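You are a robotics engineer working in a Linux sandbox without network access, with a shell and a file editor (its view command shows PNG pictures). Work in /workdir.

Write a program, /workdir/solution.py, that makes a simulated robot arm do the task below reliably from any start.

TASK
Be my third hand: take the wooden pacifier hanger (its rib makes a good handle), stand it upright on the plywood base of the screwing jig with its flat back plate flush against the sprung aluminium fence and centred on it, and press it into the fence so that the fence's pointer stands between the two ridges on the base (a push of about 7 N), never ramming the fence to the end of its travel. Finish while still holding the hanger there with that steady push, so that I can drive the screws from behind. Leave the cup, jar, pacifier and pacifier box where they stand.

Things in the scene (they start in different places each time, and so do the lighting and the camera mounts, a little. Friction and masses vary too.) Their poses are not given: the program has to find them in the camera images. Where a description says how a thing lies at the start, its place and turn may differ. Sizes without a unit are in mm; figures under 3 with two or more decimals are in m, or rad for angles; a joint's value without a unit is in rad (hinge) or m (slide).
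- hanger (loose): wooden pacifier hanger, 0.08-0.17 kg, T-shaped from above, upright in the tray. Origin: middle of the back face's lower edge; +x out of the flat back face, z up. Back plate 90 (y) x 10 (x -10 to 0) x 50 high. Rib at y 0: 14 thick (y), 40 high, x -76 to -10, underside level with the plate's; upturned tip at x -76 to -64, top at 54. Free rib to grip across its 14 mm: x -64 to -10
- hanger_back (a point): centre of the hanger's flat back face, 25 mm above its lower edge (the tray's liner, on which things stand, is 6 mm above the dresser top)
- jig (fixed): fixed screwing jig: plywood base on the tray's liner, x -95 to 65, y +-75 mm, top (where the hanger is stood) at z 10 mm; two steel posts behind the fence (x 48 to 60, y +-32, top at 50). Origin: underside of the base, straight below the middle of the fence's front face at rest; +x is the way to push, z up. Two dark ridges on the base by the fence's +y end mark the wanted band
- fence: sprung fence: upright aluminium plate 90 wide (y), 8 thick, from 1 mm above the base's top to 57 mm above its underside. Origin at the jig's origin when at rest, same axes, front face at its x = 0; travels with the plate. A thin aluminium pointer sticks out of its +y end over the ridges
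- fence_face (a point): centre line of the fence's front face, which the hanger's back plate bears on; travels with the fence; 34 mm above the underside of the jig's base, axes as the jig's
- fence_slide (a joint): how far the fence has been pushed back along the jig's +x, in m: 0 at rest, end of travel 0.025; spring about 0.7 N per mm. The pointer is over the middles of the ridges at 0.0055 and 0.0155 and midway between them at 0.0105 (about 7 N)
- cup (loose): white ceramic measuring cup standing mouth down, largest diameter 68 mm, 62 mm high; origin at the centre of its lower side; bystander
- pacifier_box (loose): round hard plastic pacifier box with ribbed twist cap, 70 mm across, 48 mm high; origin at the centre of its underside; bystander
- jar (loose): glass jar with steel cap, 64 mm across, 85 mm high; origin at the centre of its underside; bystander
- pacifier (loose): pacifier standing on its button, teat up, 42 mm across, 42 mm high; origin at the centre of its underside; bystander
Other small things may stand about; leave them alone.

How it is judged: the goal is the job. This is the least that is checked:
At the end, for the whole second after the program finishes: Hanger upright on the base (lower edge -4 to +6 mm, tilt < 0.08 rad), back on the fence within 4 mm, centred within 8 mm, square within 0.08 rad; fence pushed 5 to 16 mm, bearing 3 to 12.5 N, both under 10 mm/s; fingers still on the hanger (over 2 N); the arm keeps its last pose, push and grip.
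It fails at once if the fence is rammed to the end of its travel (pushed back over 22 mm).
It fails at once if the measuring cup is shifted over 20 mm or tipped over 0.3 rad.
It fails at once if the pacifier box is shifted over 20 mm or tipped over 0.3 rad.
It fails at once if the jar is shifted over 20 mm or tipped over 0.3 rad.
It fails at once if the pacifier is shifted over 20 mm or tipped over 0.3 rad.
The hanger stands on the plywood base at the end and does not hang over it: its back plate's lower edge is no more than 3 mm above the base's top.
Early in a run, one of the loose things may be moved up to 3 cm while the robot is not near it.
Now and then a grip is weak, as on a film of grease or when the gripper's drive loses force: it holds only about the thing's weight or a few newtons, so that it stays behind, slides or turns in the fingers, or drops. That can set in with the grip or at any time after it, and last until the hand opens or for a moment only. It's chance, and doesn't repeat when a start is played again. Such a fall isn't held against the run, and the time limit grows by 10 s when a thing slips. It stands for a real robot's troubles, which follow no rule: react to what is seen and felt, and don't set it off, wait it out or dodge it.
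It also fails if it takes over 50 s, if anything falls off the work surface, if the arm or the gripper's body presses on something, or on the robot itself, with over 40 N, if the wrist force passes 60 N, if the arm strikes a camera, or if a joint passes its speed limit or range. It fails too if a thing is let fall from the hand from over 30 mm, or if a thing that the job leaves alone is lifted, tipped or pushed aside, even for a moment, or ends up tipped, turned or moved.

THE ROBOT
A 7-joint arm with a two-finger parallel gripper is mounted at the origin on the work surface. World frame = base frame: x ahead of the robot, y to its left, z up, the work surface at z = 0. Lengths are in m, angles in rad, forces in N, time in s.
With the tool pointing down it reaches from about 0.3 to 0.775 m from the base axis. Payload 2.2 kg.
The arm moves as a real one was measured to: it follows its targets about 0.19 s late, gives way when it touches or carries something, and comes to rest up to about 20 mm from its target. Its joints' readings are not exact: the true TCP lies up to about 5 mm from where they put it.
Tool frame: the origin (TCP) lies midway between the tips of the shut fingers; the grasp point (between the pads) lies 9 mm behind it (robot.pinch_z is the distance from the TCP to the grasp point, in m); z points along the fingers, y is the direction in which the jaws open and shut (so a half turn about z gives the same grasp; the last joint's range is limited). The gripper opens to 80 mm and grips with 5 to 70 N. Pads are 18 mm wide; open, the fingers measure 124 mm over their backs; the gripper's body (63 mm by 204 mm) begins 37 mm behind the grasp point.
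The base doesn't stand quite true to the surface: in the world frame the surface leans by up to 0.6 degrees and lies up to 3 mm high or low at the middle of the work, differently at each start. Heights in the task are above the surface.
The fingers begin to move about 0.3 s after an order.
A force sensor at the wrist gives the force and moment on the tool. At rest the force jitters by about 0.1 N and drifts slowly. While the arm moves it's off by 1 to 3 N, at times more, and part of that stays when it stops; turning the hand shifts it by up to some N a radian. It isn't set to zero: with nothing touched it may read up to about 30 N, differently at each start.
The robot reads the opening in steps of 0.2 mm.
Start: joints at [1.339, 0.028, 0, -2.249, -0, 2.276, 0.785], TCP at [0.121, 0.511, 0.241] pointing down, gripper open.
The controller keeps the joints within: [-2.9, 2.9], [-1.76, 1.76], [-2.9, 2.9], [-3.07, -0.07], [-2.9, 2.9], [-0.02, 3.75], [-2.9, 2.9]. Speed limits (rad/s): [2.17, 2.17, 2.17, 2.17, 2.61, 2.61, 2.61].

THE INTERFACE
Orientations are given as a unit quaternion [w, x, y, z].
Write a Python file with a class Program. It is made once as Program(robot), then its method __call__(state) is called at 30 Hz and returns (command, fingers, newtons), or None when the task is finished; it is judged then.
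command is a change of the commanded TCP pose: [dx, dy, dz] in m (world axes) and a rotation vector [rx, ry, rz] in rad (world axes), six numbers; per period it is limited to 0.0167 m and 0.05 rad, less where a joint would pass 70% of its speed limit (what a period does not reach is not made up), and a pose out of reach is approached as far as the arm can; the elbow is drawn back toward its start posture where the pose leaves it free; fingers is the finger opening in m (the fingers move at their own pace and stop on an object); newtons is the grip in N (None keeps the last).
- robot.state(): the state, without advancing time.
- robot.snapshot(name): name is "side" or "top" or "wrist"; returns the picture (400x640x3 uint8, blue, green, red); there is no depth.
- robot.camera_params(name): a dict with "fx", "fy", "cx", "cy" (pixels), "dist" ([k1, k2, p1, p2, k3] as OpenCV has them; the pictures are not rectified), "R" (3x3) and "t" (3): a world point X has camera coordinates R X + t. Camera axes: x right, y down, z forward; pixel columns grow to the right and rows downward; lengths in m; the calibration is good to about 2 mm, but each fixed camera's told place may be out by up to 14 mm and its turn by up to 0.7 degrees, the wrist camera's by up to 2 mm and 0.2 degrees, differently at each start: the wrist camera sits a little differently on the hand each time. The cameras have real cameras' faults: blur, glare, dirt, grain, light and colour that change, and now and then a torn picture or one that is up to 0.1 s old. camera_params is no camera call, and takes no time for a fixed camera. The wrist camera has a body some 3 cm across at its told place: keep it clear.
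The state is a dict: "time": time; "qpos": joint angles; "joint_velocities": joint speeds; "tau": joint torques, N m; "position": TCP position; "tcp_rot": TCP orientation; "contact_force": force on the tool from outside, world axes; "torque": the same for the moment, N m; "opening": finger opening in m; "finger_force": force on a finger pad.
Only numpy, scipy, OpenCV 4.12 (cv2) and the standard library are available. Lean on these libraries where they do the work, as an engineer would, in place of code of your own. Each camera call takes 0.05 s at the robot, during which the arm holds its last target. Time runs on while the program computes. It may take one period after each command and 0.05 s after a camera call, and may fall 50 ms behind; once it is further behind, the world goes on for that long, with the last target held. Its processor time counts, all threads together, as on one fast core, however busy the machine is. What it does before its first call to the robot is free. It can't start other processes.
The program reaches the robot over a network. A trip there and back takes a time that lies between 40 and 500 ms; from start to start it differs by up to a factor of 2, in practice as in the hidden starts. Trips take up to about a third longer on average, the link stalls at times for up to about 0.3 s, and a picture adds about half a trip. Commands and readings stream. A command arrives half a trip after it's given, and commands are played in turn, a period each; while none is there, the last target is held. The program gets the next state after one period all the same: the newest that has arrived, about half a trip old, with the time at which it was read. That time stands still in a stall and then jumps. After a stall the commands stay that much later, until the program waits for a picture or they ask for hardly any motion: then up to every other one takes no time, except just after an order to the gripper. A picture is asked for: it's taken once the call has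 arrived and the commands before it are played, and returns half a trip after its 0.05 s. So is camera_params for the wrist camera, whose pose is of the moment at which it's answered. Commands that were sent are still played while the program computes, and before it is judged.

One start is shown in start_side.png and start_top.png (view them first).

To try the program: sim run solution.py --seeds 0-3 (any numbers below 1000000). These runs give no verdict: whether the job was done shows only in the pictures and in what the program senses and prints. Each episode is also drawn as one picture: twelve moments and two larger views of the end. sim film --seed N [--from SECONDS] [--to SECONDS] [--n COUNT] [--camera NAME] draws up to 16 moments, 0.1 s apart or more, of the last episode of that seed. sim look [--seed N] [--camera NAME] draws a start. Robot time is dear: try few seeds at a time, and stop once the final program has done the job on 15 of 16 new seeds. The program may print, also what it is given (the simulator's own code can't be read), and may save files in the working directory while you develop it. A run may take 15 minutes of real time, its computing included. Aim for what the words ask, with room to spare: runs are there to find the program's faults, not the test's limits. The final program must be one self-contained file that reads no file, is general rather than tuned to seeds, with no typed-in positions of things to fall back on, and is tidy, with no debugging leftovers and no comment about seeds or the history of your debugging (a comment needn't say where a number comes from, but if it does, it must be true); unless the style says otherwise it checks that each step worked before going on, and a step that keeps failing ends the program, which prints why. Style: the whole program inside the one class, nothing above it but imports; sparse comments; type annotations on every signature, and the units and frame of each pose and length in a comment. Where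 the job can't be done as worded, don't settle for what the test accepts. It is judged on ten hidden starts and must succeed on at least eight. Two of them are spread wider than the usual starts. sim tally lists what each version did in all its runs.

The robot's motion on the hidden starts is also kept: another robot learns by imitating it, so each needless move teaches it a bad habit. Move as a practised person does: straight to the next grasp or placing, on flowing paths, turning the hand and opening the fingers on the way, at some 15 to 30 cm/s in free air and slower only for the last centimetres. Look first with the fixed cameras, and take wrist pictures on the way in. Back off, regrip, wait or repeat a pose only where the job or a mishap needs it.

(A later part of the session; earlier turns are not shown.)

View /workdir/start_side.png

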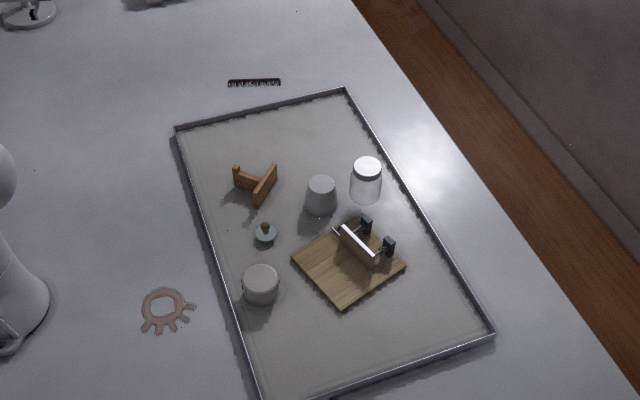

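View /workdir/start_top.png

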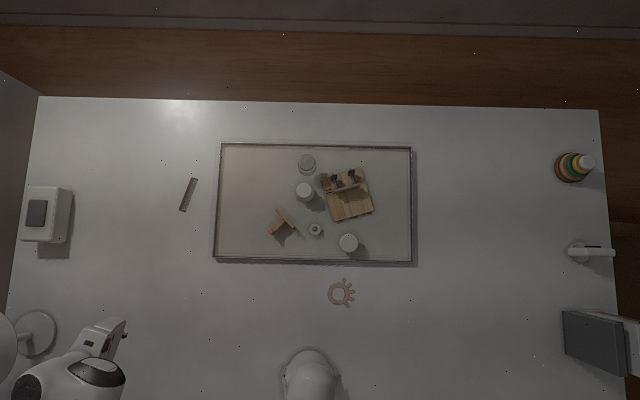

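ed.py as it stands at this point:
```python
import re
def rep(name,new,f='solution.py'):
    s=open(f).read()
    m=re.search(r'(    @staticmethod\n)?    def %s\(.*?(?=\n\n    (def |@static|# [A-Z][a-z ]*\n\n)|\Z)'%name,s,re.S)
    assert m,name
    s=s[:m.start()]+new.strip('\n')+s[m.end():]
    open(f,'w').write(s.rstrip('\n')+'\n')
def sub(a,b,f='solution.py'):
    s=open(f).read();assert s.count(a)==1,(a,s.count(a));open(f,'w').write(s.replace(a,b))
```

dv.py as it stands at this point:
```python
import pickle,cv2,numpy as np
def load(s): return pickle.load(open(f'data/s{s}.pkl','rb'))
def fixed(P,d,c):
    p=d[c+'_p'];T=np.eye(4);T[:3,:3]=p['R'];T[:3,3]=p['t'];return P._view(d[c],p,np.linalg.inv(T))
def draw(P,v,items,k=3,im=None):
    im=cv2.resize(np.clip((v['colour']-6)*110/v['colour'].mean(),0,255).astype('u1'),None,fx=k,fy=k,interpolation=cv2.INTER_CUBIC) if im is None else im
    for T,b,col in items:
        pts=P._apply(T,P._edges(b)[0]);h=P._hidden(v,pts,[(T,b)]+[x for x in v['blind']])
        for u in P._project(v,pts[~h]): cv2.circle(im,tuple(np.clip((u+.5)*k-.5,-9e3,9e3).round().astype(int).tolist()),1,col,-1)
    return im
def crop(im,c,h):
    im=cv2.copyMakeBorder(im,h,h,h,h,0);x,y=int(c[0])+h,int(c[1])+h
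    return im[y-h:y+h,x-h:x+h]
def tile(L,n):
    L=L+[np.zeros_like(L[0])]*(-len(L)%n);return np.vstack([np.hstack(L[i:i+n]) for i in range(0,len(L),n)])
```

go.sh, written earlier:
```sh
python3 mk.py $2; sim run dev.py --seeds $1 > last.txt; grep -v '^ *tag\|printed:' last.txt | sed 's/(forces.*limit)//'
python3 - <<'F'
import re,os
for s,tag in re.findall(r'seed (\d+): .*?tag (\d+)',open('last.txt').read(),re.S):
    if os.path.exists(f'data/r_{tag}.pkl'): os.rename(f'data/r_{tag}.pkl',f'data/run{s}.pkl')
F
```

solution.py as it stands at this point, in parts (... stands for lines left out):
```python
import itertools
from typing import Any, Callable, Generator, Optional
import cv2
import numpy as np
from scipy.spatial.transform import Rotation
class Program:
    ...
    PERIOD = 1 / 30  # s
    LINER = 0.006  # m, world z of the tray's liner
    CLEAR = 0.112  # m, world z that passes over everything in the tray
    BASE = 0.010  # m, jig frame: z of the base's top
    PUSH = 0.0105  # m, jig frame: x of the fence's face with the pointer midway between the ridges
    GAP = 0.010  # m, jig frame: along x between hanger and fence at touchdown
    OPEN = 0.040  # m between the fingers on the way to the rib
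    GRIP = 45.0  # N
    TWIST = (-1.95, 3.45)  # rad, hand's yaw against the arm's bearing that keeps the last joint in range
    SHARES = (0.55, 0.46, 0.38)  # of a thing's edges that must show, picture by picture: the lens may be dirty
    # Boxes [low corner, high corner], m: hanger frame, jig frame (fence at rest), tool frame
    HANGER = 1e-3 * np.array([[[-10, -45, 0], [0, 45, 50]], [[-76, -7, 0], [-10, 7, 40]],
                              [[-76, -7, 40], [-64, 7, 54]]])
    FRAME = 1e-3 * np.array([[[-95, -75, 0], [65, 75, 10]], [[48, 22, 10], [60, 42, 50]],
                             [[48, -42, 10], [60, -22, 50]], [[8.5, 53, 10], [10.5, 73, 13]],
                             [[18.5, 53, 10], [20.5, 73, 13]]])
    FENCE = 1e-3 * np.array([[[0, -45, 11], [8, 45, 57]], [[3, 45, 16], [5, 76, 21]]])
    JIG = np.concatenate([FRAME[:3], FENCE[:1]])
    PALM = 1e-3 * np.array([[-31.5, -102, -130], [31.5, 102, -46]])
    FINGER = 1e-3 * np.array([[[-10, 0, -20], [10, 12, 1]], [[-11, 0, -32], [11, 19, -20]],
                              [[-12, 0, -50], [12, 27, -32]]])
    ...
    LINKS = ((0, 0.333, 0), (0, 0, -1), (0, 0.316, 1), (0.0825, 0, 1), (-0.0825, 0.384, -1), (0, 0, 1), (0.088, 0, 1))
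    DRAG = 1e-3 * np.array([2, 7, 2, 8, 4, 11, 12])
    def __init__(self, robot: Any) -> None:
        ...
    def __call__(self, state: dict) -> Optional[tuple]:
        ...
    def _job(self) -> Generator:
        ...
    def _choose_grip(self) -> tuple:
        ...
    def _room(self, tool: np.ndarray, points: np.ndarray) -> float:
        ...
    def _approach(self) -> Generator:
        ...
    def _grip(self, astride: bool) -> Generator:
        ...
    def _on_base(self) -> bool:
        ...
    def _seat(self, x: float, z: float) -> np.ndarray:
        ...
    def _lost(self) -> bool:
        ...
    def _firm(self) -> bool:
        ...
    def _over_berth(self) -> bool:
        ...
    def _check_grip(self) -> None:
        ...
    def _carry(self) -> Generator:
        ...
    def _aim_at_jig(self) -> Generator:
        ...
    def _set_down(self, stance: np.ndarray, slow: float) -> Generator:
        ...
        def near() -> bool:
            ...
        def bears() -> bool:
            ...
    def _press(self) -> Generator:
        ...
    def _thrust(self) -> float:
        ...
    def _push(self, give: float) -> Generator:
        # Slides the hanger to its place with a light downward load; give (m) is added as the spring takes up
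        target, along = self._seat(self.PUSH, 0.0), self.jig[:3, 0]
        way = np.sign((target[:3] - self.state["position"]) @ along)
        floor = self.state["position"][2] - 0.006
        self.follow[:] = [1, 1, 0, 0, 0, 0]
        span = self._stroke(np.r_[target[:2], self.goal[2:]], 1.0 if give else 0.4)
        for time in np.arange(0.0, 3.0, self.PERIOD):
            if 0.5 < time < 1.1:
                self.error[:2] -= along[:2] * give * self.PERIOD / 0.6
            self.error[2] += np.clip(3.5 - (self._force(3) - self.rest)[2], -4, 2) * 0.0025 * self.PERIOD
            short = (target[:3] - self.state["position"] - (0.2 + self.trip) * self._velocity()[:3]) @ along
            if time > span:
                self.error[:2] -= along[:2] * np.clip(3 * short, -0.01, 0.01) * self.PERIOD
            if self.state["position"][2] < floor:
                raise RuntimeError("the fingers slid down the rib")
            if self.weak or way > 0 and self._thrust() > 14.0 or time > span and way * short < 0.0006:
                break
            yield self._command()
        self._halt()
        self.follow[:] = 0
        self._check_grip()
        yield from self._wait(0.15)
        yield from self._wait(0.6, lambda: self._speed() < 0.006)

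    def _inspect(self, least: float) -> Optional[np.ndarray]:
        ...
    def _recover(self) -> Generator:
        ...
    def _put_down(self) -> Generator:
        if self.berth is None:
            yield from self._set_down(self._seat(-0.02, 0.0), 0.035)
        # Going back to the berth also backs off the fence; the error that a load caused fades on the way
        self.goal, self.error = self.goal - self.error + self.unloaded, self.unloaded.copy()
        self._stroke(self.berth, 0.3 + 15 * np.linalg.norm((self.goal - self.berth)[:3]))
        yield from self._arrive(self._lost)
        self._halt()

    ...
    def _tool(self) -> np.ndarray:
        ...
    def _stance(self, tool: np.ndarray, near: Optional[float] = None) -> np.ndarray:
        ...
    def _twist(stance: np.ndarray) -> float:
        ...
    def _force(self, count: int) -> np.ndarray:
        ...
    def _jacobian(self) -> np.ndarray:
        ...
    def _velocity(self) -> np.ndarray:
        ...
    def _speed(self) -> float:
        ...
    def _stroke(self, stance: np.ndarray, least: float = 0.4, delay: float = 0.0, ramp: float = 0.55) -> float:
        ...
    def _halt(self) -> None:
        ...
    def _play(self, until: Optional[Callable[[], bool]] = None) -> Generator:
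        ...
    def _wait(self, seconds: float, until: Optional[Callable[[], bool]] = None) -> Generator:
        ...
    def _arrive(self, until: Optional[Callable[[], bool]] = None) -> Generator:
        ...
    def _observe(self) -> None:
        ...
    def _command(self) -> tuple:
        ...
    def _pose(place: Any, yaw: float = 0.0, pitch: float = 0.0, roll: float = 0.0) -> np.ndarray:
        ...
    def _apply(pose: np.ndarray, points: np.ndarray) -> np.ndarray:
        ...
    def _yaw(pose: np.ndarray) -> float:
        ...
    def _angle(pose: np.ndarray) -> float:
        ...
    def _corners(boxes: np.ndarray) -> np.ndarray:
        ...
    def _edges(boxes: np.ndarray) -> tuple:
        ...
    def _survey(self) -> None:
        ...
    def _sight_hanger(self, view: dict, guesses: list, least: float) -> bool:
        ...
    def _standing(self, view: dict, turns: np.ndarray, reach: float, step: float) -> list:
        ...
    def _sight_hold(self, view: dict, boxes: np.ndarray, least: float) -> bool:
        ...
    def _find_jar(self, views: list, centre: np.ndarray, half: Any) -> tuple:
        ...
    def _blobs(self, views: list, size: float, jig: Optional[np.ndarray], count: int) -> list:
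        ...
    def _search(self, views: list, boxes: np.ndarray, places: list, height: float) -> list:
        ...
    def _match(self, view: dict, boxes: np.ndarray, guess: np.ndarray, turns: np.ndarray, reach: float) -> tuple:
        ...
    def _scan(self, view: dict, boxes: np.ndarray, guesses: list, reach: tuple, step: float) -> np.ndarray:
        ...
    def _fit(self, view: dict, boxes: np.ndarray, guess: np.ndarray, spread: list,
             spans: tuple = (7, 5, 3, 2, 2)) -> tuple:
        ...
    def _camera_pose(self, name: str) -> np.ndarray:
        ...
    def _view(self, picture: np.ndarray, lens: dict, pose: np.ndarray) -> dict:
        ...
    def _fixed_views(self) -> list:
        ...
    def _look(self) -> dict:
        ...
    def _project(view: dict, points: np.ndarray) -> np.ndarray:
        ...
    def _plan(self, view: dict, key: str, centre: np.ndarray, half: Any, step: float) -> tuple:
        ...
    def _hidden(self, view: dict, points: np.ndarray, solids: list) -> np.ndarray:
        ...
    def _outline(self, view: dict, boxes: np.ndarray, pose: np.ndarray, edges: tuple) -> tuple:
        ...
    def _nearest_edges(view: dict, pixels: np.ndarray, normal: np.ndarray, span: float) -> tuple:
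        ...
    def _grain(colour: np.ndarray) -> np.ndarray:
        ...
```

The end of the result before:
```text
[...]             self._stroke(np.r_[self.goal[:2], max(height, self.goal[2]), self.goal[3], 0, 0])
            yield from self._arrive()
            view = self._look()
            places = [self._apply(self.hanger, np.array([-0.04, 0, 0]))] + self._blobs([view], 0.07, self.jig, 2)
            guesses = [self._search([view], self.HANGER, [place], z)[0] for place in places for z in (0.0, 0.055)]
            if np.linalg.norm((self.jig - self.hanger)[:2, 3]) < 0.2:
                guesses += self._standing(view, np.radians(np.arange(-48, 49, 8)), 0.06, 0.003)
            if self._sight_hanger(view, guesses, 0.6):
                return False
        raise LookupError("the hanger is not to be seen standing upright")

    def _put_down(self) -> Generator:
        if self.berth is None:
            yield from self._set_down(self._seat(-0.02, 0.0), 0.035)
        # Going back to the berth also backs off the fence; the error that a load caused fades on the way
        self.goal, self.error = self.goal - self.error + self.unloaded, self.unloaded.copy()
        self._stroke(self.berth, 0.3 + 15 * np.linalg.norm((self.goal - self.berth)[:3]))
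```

```bash
cd /workdir; python3 - <<'E'
from ed import *
sub('''        self._stroke(self.berth, 0.3 + 15 * np.linalg.norm((self.goal - self.berth)[:3]))
''','''        over = np.r_[self.berth[:2], self.goal[2], self.berth[3:]]
        span = self._stroke(over, 0.3 + 15 * np.linalg.norm((self.goal - over)[:2]))
        self._stroke(self.berth, 0.3 + 10 * abs(over[2] - self.berth[2]), span - 0.3)
''')
sub("        floor = self.state[\"position\"][2] - 0.006\n","        floor = self.state[\"position\"][2] - 0.006  # m, world z\n")
sub("# Boxes [low corner, high corner], m: hanger frame, jig frame (fence at rest), tool frame","# Boxes [low corner, high corner], m: HANGER in its frame, FRAME to JIG in the jig's, PALM and FINGER in the tool's")
E
awk 'length>120' solution.py
cat > inj_a.txt <<'E'
ph=s.L[-1]['ph']
if not hasattr(s,'t0') and '_carry' in ph: s.t0=st['time']+0.5
if hasattr(s,'t0') and st['time']>s.t0 and c is not None and not hasattr(s,'over'):
    if c[1]>0.02: s.over=1
    else: c=(c[0],c[1],5.0)
E
bash go.sh 9 inj_a.txt
sim run solution.py --seeds 200-215 | sed 's/(forces.*limit)//' > final.txt; grep -v 'drawn\|printed' final.txt
python3 - <<'E'
import re,cv2,numpy as np
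from dv import tile
A=[];B=[]
for s,f in re.findall(r'seed (\d+) drawn, picture: (\S+)',open('final.txt').read()):
    im=cv2.imread(f);w=im[675+60:675+420,80:520].copy();cv2.putText(w,s,(5,20),0,.7,(0,255,255),2);A.append(w)
    t=[cv2.resize(im[y+30:y+225,x+55:x+265],None,fx=1.1,fy=1.1) for x,y in((0,0),(600,0),(900,450))];t=np.hstack(t);cv2.putText(t,s,(5,20),0,.7,(0,255,255),2);B.append(t)
cv2.imwrite('m.png',tile(A,4));cv2.imwrite('m2.png',tile(B,3))
E
```

View /workdir/m.png

View /workdir/m2.png

```text
seed 9: ran (17.62 s, 0.57 s of it while the program computed)
  peaks : {'wrist_N': 9.73, 'joint_speed': 0.33}
    6.5 s: the grip went weak
    Holding: fence pushed back 11.1 mm, 0.8 mm off centre
seed 9 drawn, picture: /workdir/pics/film_89_9.png
1 run
seed 200: ran (15.28 s, 0.47 s of it while the program computed)
  peaks : {'wrist_N': 10.79, 'joint_speed': 0.54}
    Holding: fence pushed back 11.9 mm, 0.1 mm off centre
seed 201: ran (20.4 s, 0.62 s of it while the program computed)
  peaks : {'wrist_N': 10.19, 'joint_speed': 0.38}
    6.9 s: the grip went weak
    10.0 s: the grip went weak
    Holding: fence pushed back 9.9 mm, -0.4 mm off centre
seed 202: ran (16.43 s, 0.48 s of it while the program computed)
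  peaks : {'wrist_N': 10.45, 'joint_speed': 0.54}
    Holding: fence pushed back 12.0 mm, -1.0 mm off centre
seed 203: ran (19.53 s, 0.62 s of it while the program computed)
  peaks : {'wrist_N': 10.6, 'joint_speed': 0.38}
    7.4 s: the grip went weak
    Holding: fence pushed back 12.2 mm, -1.1 mm off centre
seed 204: ran (15.02 s, 0.43 s of it while the program computed)
  peaks : {'wrist_N': 11.42, 'joint_speed': 0.41}
    Holding: fence pushed back 11.0 mm, -1.2 mm off centre
seed 205: ran (15.37 s, 0.46 s of it while the program computed)
  peaks : {'wrist_N': 10.74, 'joint_speed': 0.4}
    Holding: fence pushed back 12.1 mm, -2.5 mm off centre
seed 206: ran (15.84 s, 0.43 s of it while the program computed)
  peaks : {'wrist_N': 10.82, 'joint_speed': 0.4}
    Holding: fence pushed back 11.8 mm, -1.3 mm off centre
seed 207: ran (20.12 s, 0.63 s of it while the program computed)
  peaks : {'wrist_N': 9.55, 'joint_speed': 0.4}
    6.8 s: the grip went weak
    9.4 s: the grip went weak
    Holding: fence pushed back 11.1 mm, -0.8 mm off centre
seed 208: ran (15.32 s, 0.48 s of it while the program computed)
  peaks : {'wrist_N': 10.93, 'joint_speed': 0.39}
    Holding: fence pushed back 10.8 mm, -0.6 mm off centre
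seed 209: ran (14.91 s, 0.41 s of it while the program computed)
  peaks : {'wrist_N': 10.34, 'joint_speed': 0.31}
    Holding: fence pushed back 11.3 mm, -0.8 mm off centre
seed 210: ran (15.72 s, 0.52 s of it while the program computed)
  peaks : {'wrist_N': 9.9, 'joint_speed': 0.56}
    Holding: fence pushed back 10.8 mm, -0.5 mm off centre
seed 211: ran (15.57 s, 0.42 s of it while the program computed)
  peaks : {'wrist_N': 10.17, 'joint_speed': 0.54}
    Holding: fence pushed back 10.5 mm, -0.3 mm off centre
seed 212: ran (14.36 s, 0.43 s of it while the program computed)
  peaks : {'wrist_N': 9.67, 'joint_speed': 0.54}
    Holding: fence pushed back 10.7 mm, -0.3 mm off centre
seed 213: ran (16.52 s, 0.57 s of it while the program computed)
  peaks : {'wrist_N': 9.34, 'joint_speed': 0.29}
    5.9 s: the grip went weak
    Holding: fence pushed back 9.4 mm, 1.6 mm off centre
seed 214: ran (20.62 s, 0.53 s of it while the program computed)
  peaks : {'wrist_N': 9.84, 'joint_speed': 0.41}
    11.2 s: the grip went weak
    Holding: fence pushed back 10.0 mm, 1.4 mm off centre
seed 215: ran (15.82 s, 0.47 s of it while the program computed)
  peaks : {'wrist_N': 9.59, 'joint_speed': 0.56}
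    Holding: fence pushed back 11.0 mm, -0.3 mm off centre
16 run
```

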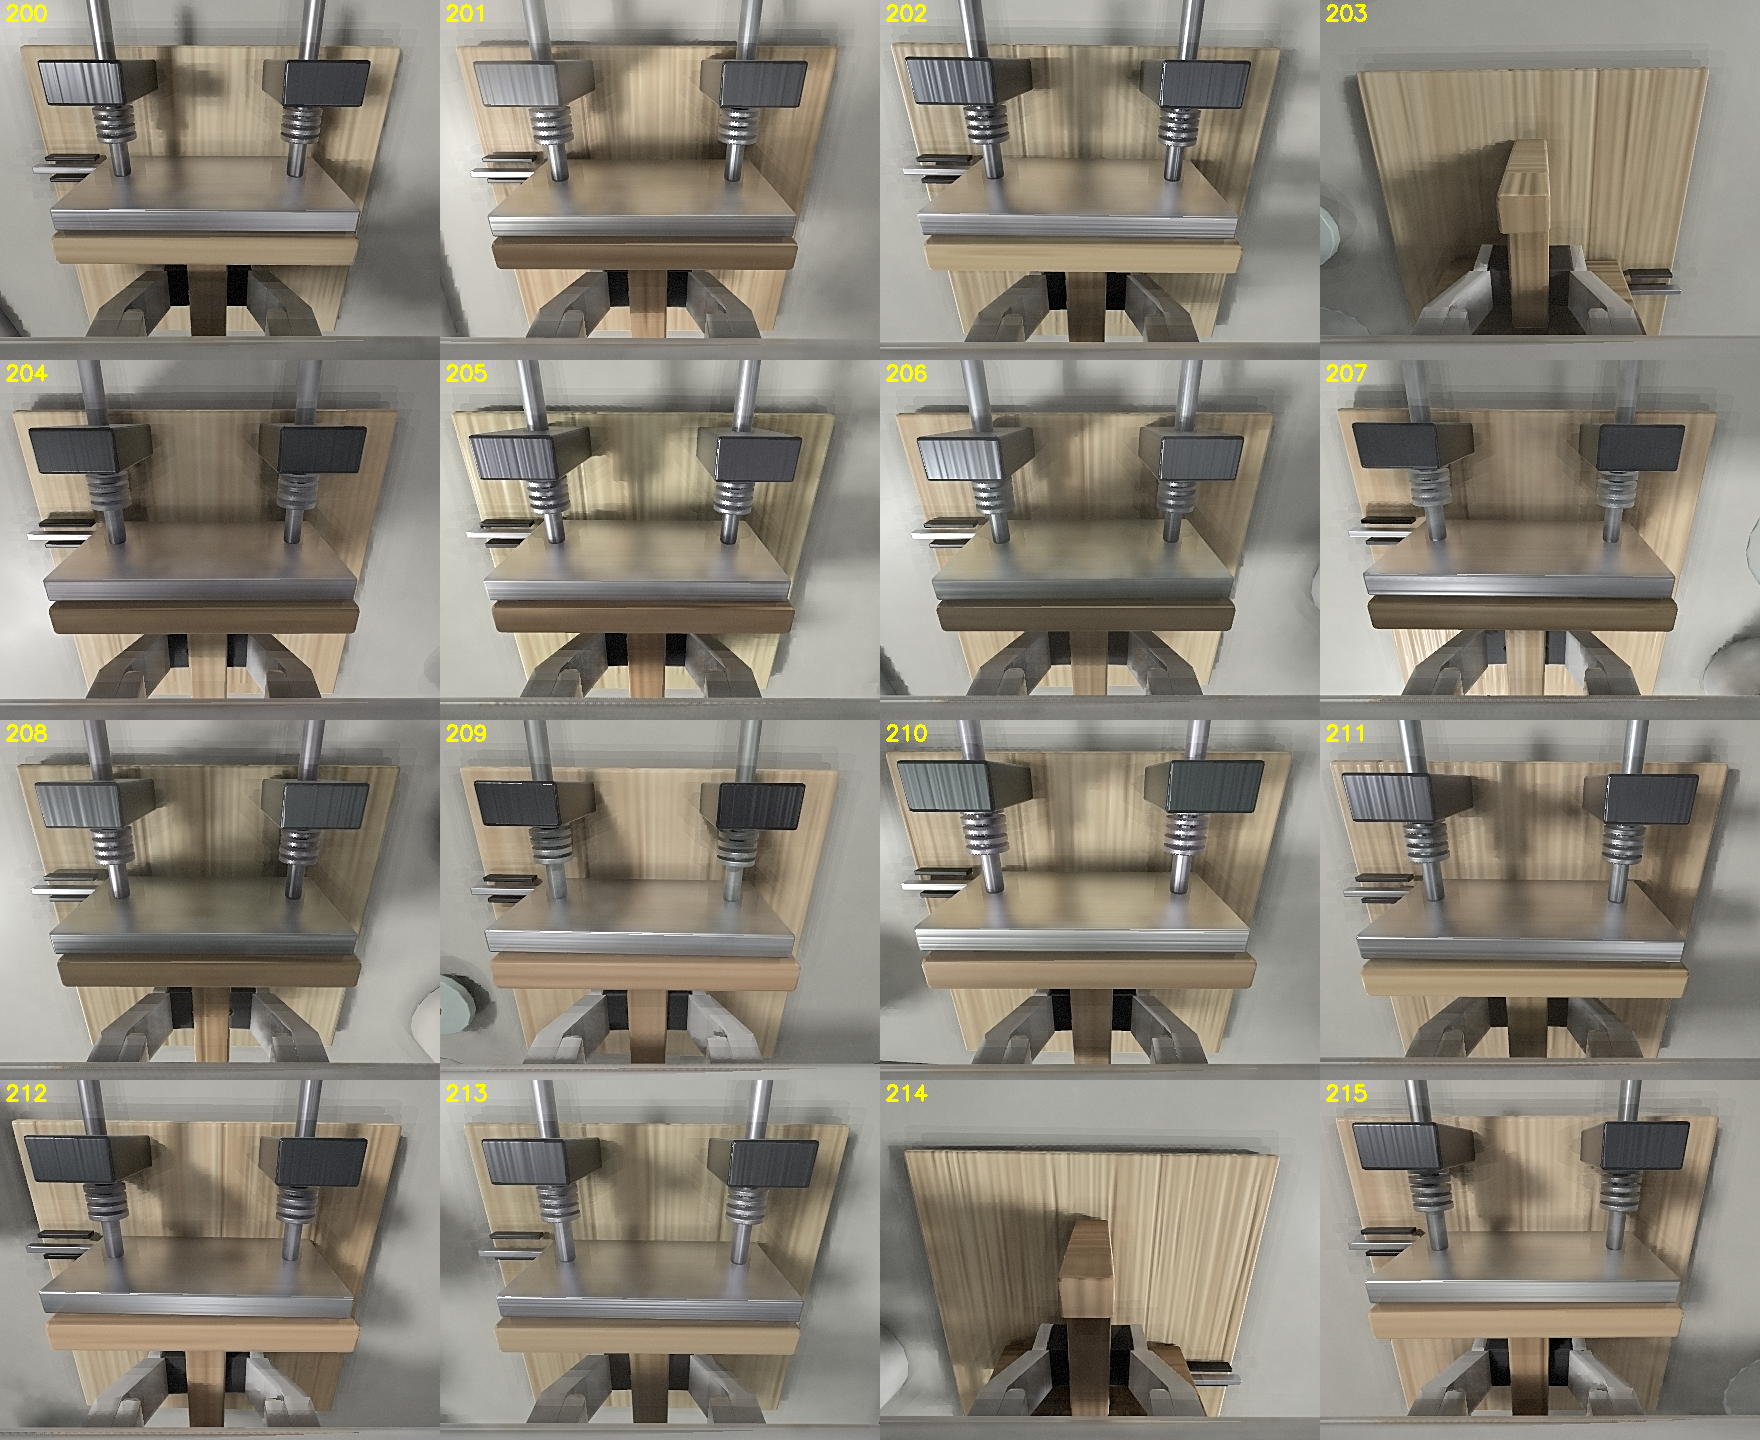

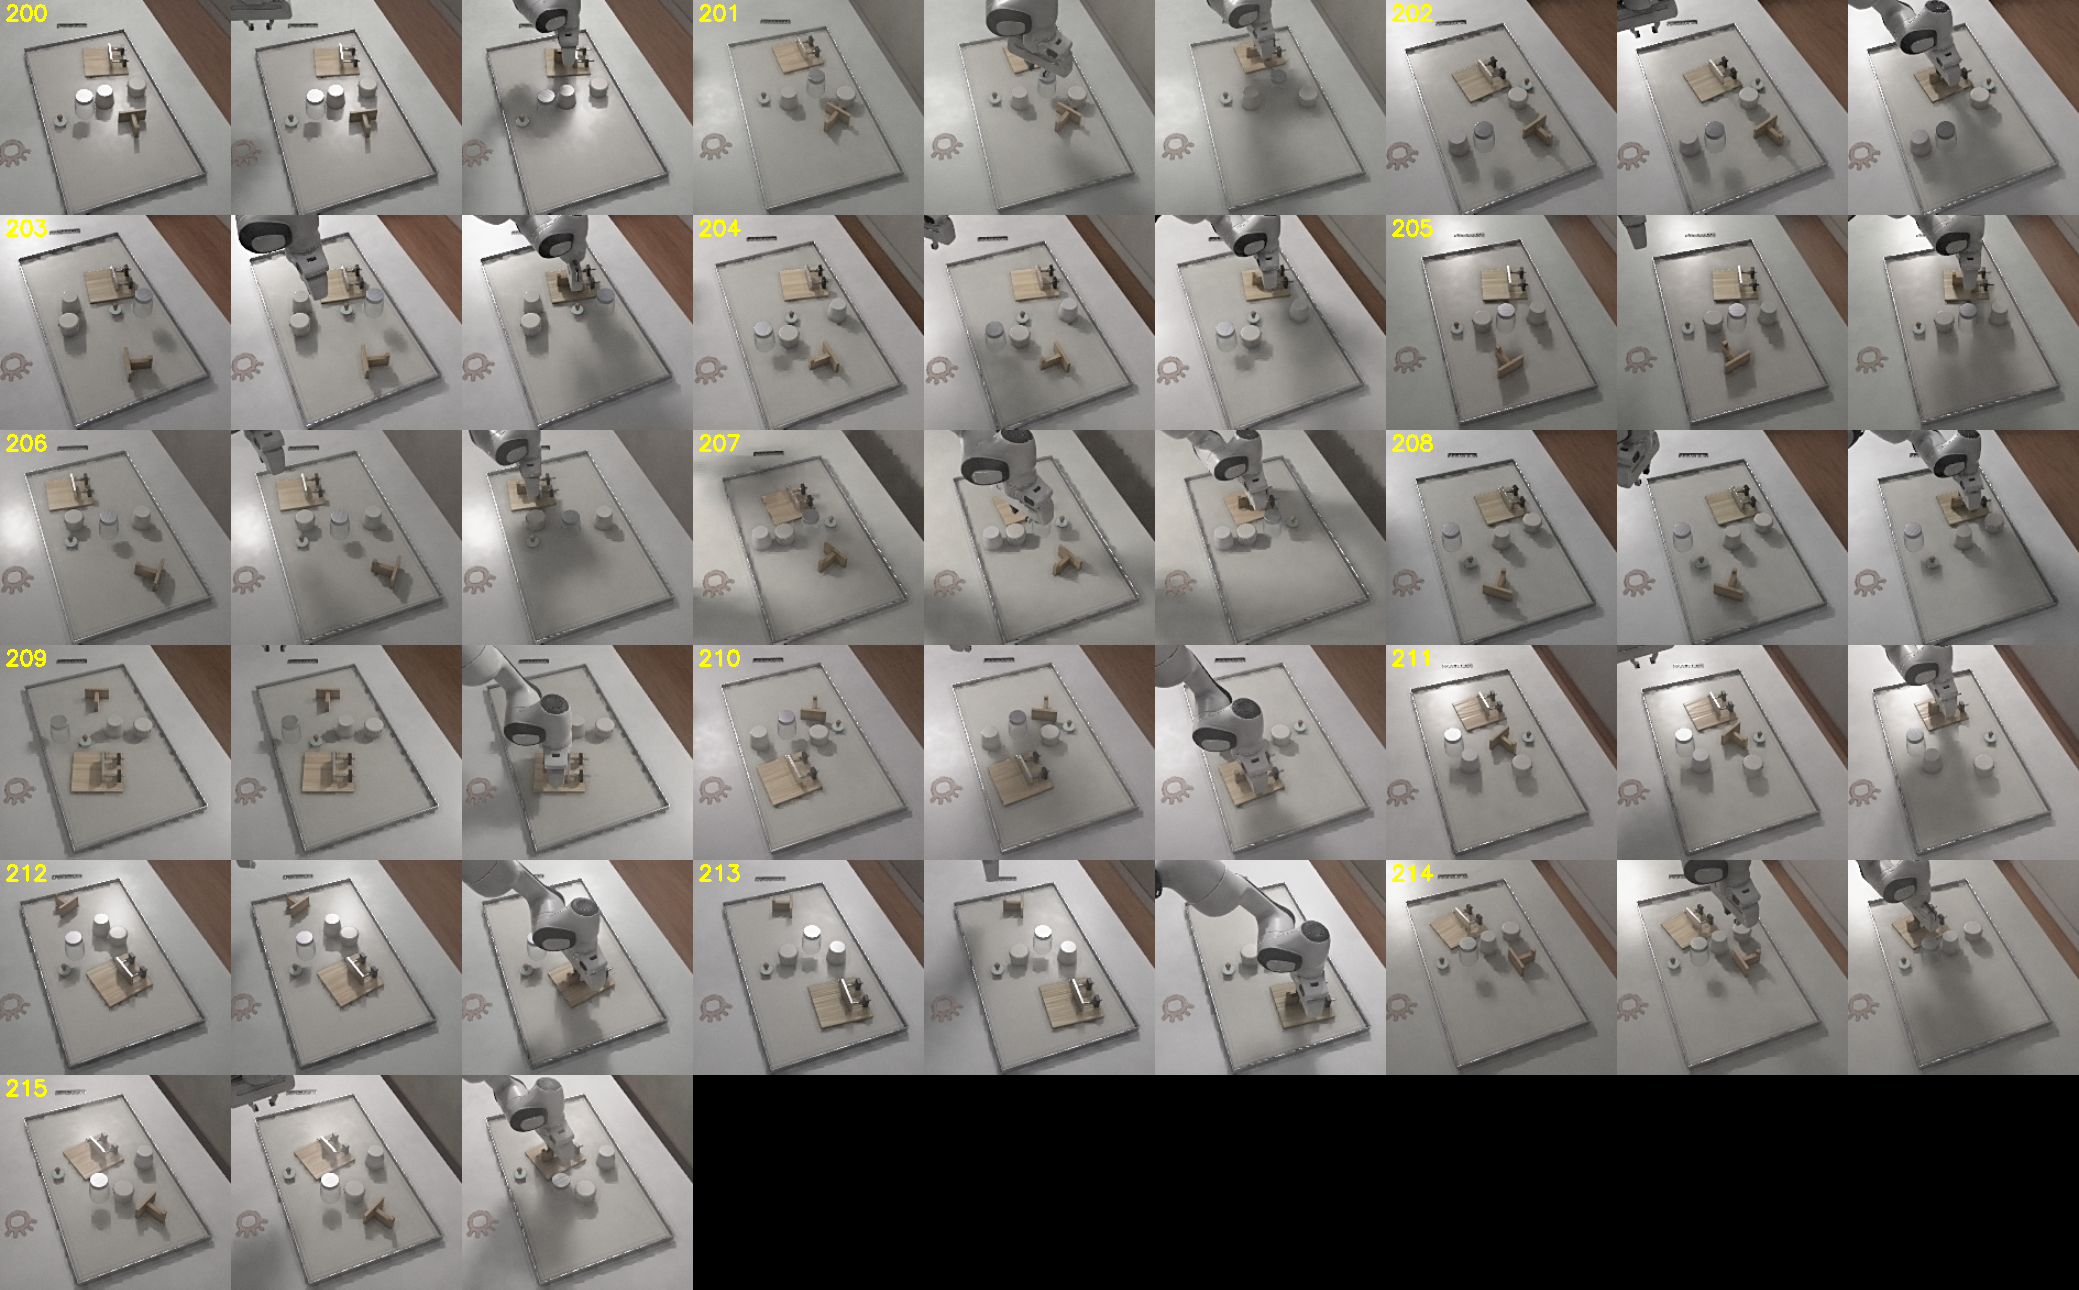

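```bash
cd /workdir; python3 - <<'E'
import ast
t=ast.parse(open('solution.py').read());print([type(n).__name__ for n in t.body])
print('unannotated',[f.name for f in ast.walk(t) if isinstance(f,ast.FunctionDef) and (f.returns is None or any(a.annotation is None and a.arg!='self' for a in f.args.args))])
E
grep -n "open(\|pickle\|seed" solution.py; wc -l solution.py; sim tally | tail -8
```

```text
['Import', 'ImportFrom', 'Import', 'Import', 'ImportFrom', 'ClassDef']
unannotated []
820 solution.py
version 16, dev.py: 1 runs, on seeds 8; peak wrist force 9 N, highest fall 47 mm, largest shift of a thing to be left alone 9 mm
version 17, dev.py: 1 runs, on seeds 10; peak wrist force 11 N, highest fall 73 mm, largest shift of a thing to be left alone 0 mm
version 18, dev.py: 1 runs, on seeds 16; peak wrist force 11 N, highest fall 0 mm, largest shift of a thing to be left alone 0 mm
version 19, dev.py: 1 runs, on seeds 21; peak wrist force 7 N, highest fall 46 mm, largest shift of a thing to be left alone 0 mm
version 20, dev.py: 1 runs, on seeds 12; peak wrist force 11 N, highest fall 0 mm, largest shift of a thing to be left alone 0 mm
version 21, dev.py: 2 runs, on seeds 9,16; peak wrist force 11 N, highest fall 0 mm, largest shift of a thing to be left alone 0 mm
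version 22, dev.py: 1 runs, on seeds 9; peak wrist force 10 N, highest fall 0 mm, largest shift of a thing to be left alone 0 mm
version 23, solution.py as it stands: 16 runs, on seeds 200-215; peak wrist force 11 N, highest fall 0 mm, largest shift of a thing to be left alone 0 mm
```

```bash
cd /workdir; sim tally | head -16 | cut -c1-200
```

```text
versions 1-11: 60 runs
version 12, dev.py: 1 runs, on seeds 7; peak wrist force 10 N, highest fall 46 mm, largest shift of a thing to be left alone 0 mm
version 13, dev.py: 1 runs, on seeds 8; peak wrist force 39 N, highest fall 34 mm, largest shift of a thing to be left alone 31 mm
version 14, dev.py: 16 runs, on seeds 100-115; peak wrist force 12 N, highest fall 0 mm, largest shift of a thing to be left alone 0 mm
version 15, dev.py: 3 runs, on seeds 2,13-14; peak wrist force 10 N, highest fall 0 mm, largest shift of a thing to be left alone 0 mm
version 16, dev.py: 1 runs, on seeds 8; peak wrist force 9 N, highest fall 47 mm, largest shift of a thing to be left alone 9 mm
version 17, dev.py: 1 runs, on seeds 10; peak wrist force 11 N, highest fall 73 mm, largest shift of a thing to be left alone 0 mm
version 18, dev.py: 1 runs, on seeds 16; peak wrist force 11 N, highest fall 0 mm, largest shift of a thing to be left alone 0 mm
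version 19, dev.py: 1 runs, on seeds 21; peak wrist force 7 N, highest fall 46 mm, largest shift of a thing to be left alone 0 mm
version 20, dev.py: 1 runs, on seeds 12; peak wrist force 11 N, highest fall 0 mm, largest shift of a thing to be left alone 0 mm
version 21, dev.py: 2 runs, on seeds 9,16; peak wrist force 11 N, highest fall 0 mm, largest shift of a thing to be left alone 0 mm
version 22, dev.py: 1 runs, on seeds 9; peak wrist force 10 N, highest fall 0 mm, largest shift of a thing to be left alone 0 mm
version 23, solution.py as it stands: 16 runs, on seeds 200-215; peak wrist force 11 N, highest fall 0 mm, largest shift of a thing to be left alone 0 mm
```

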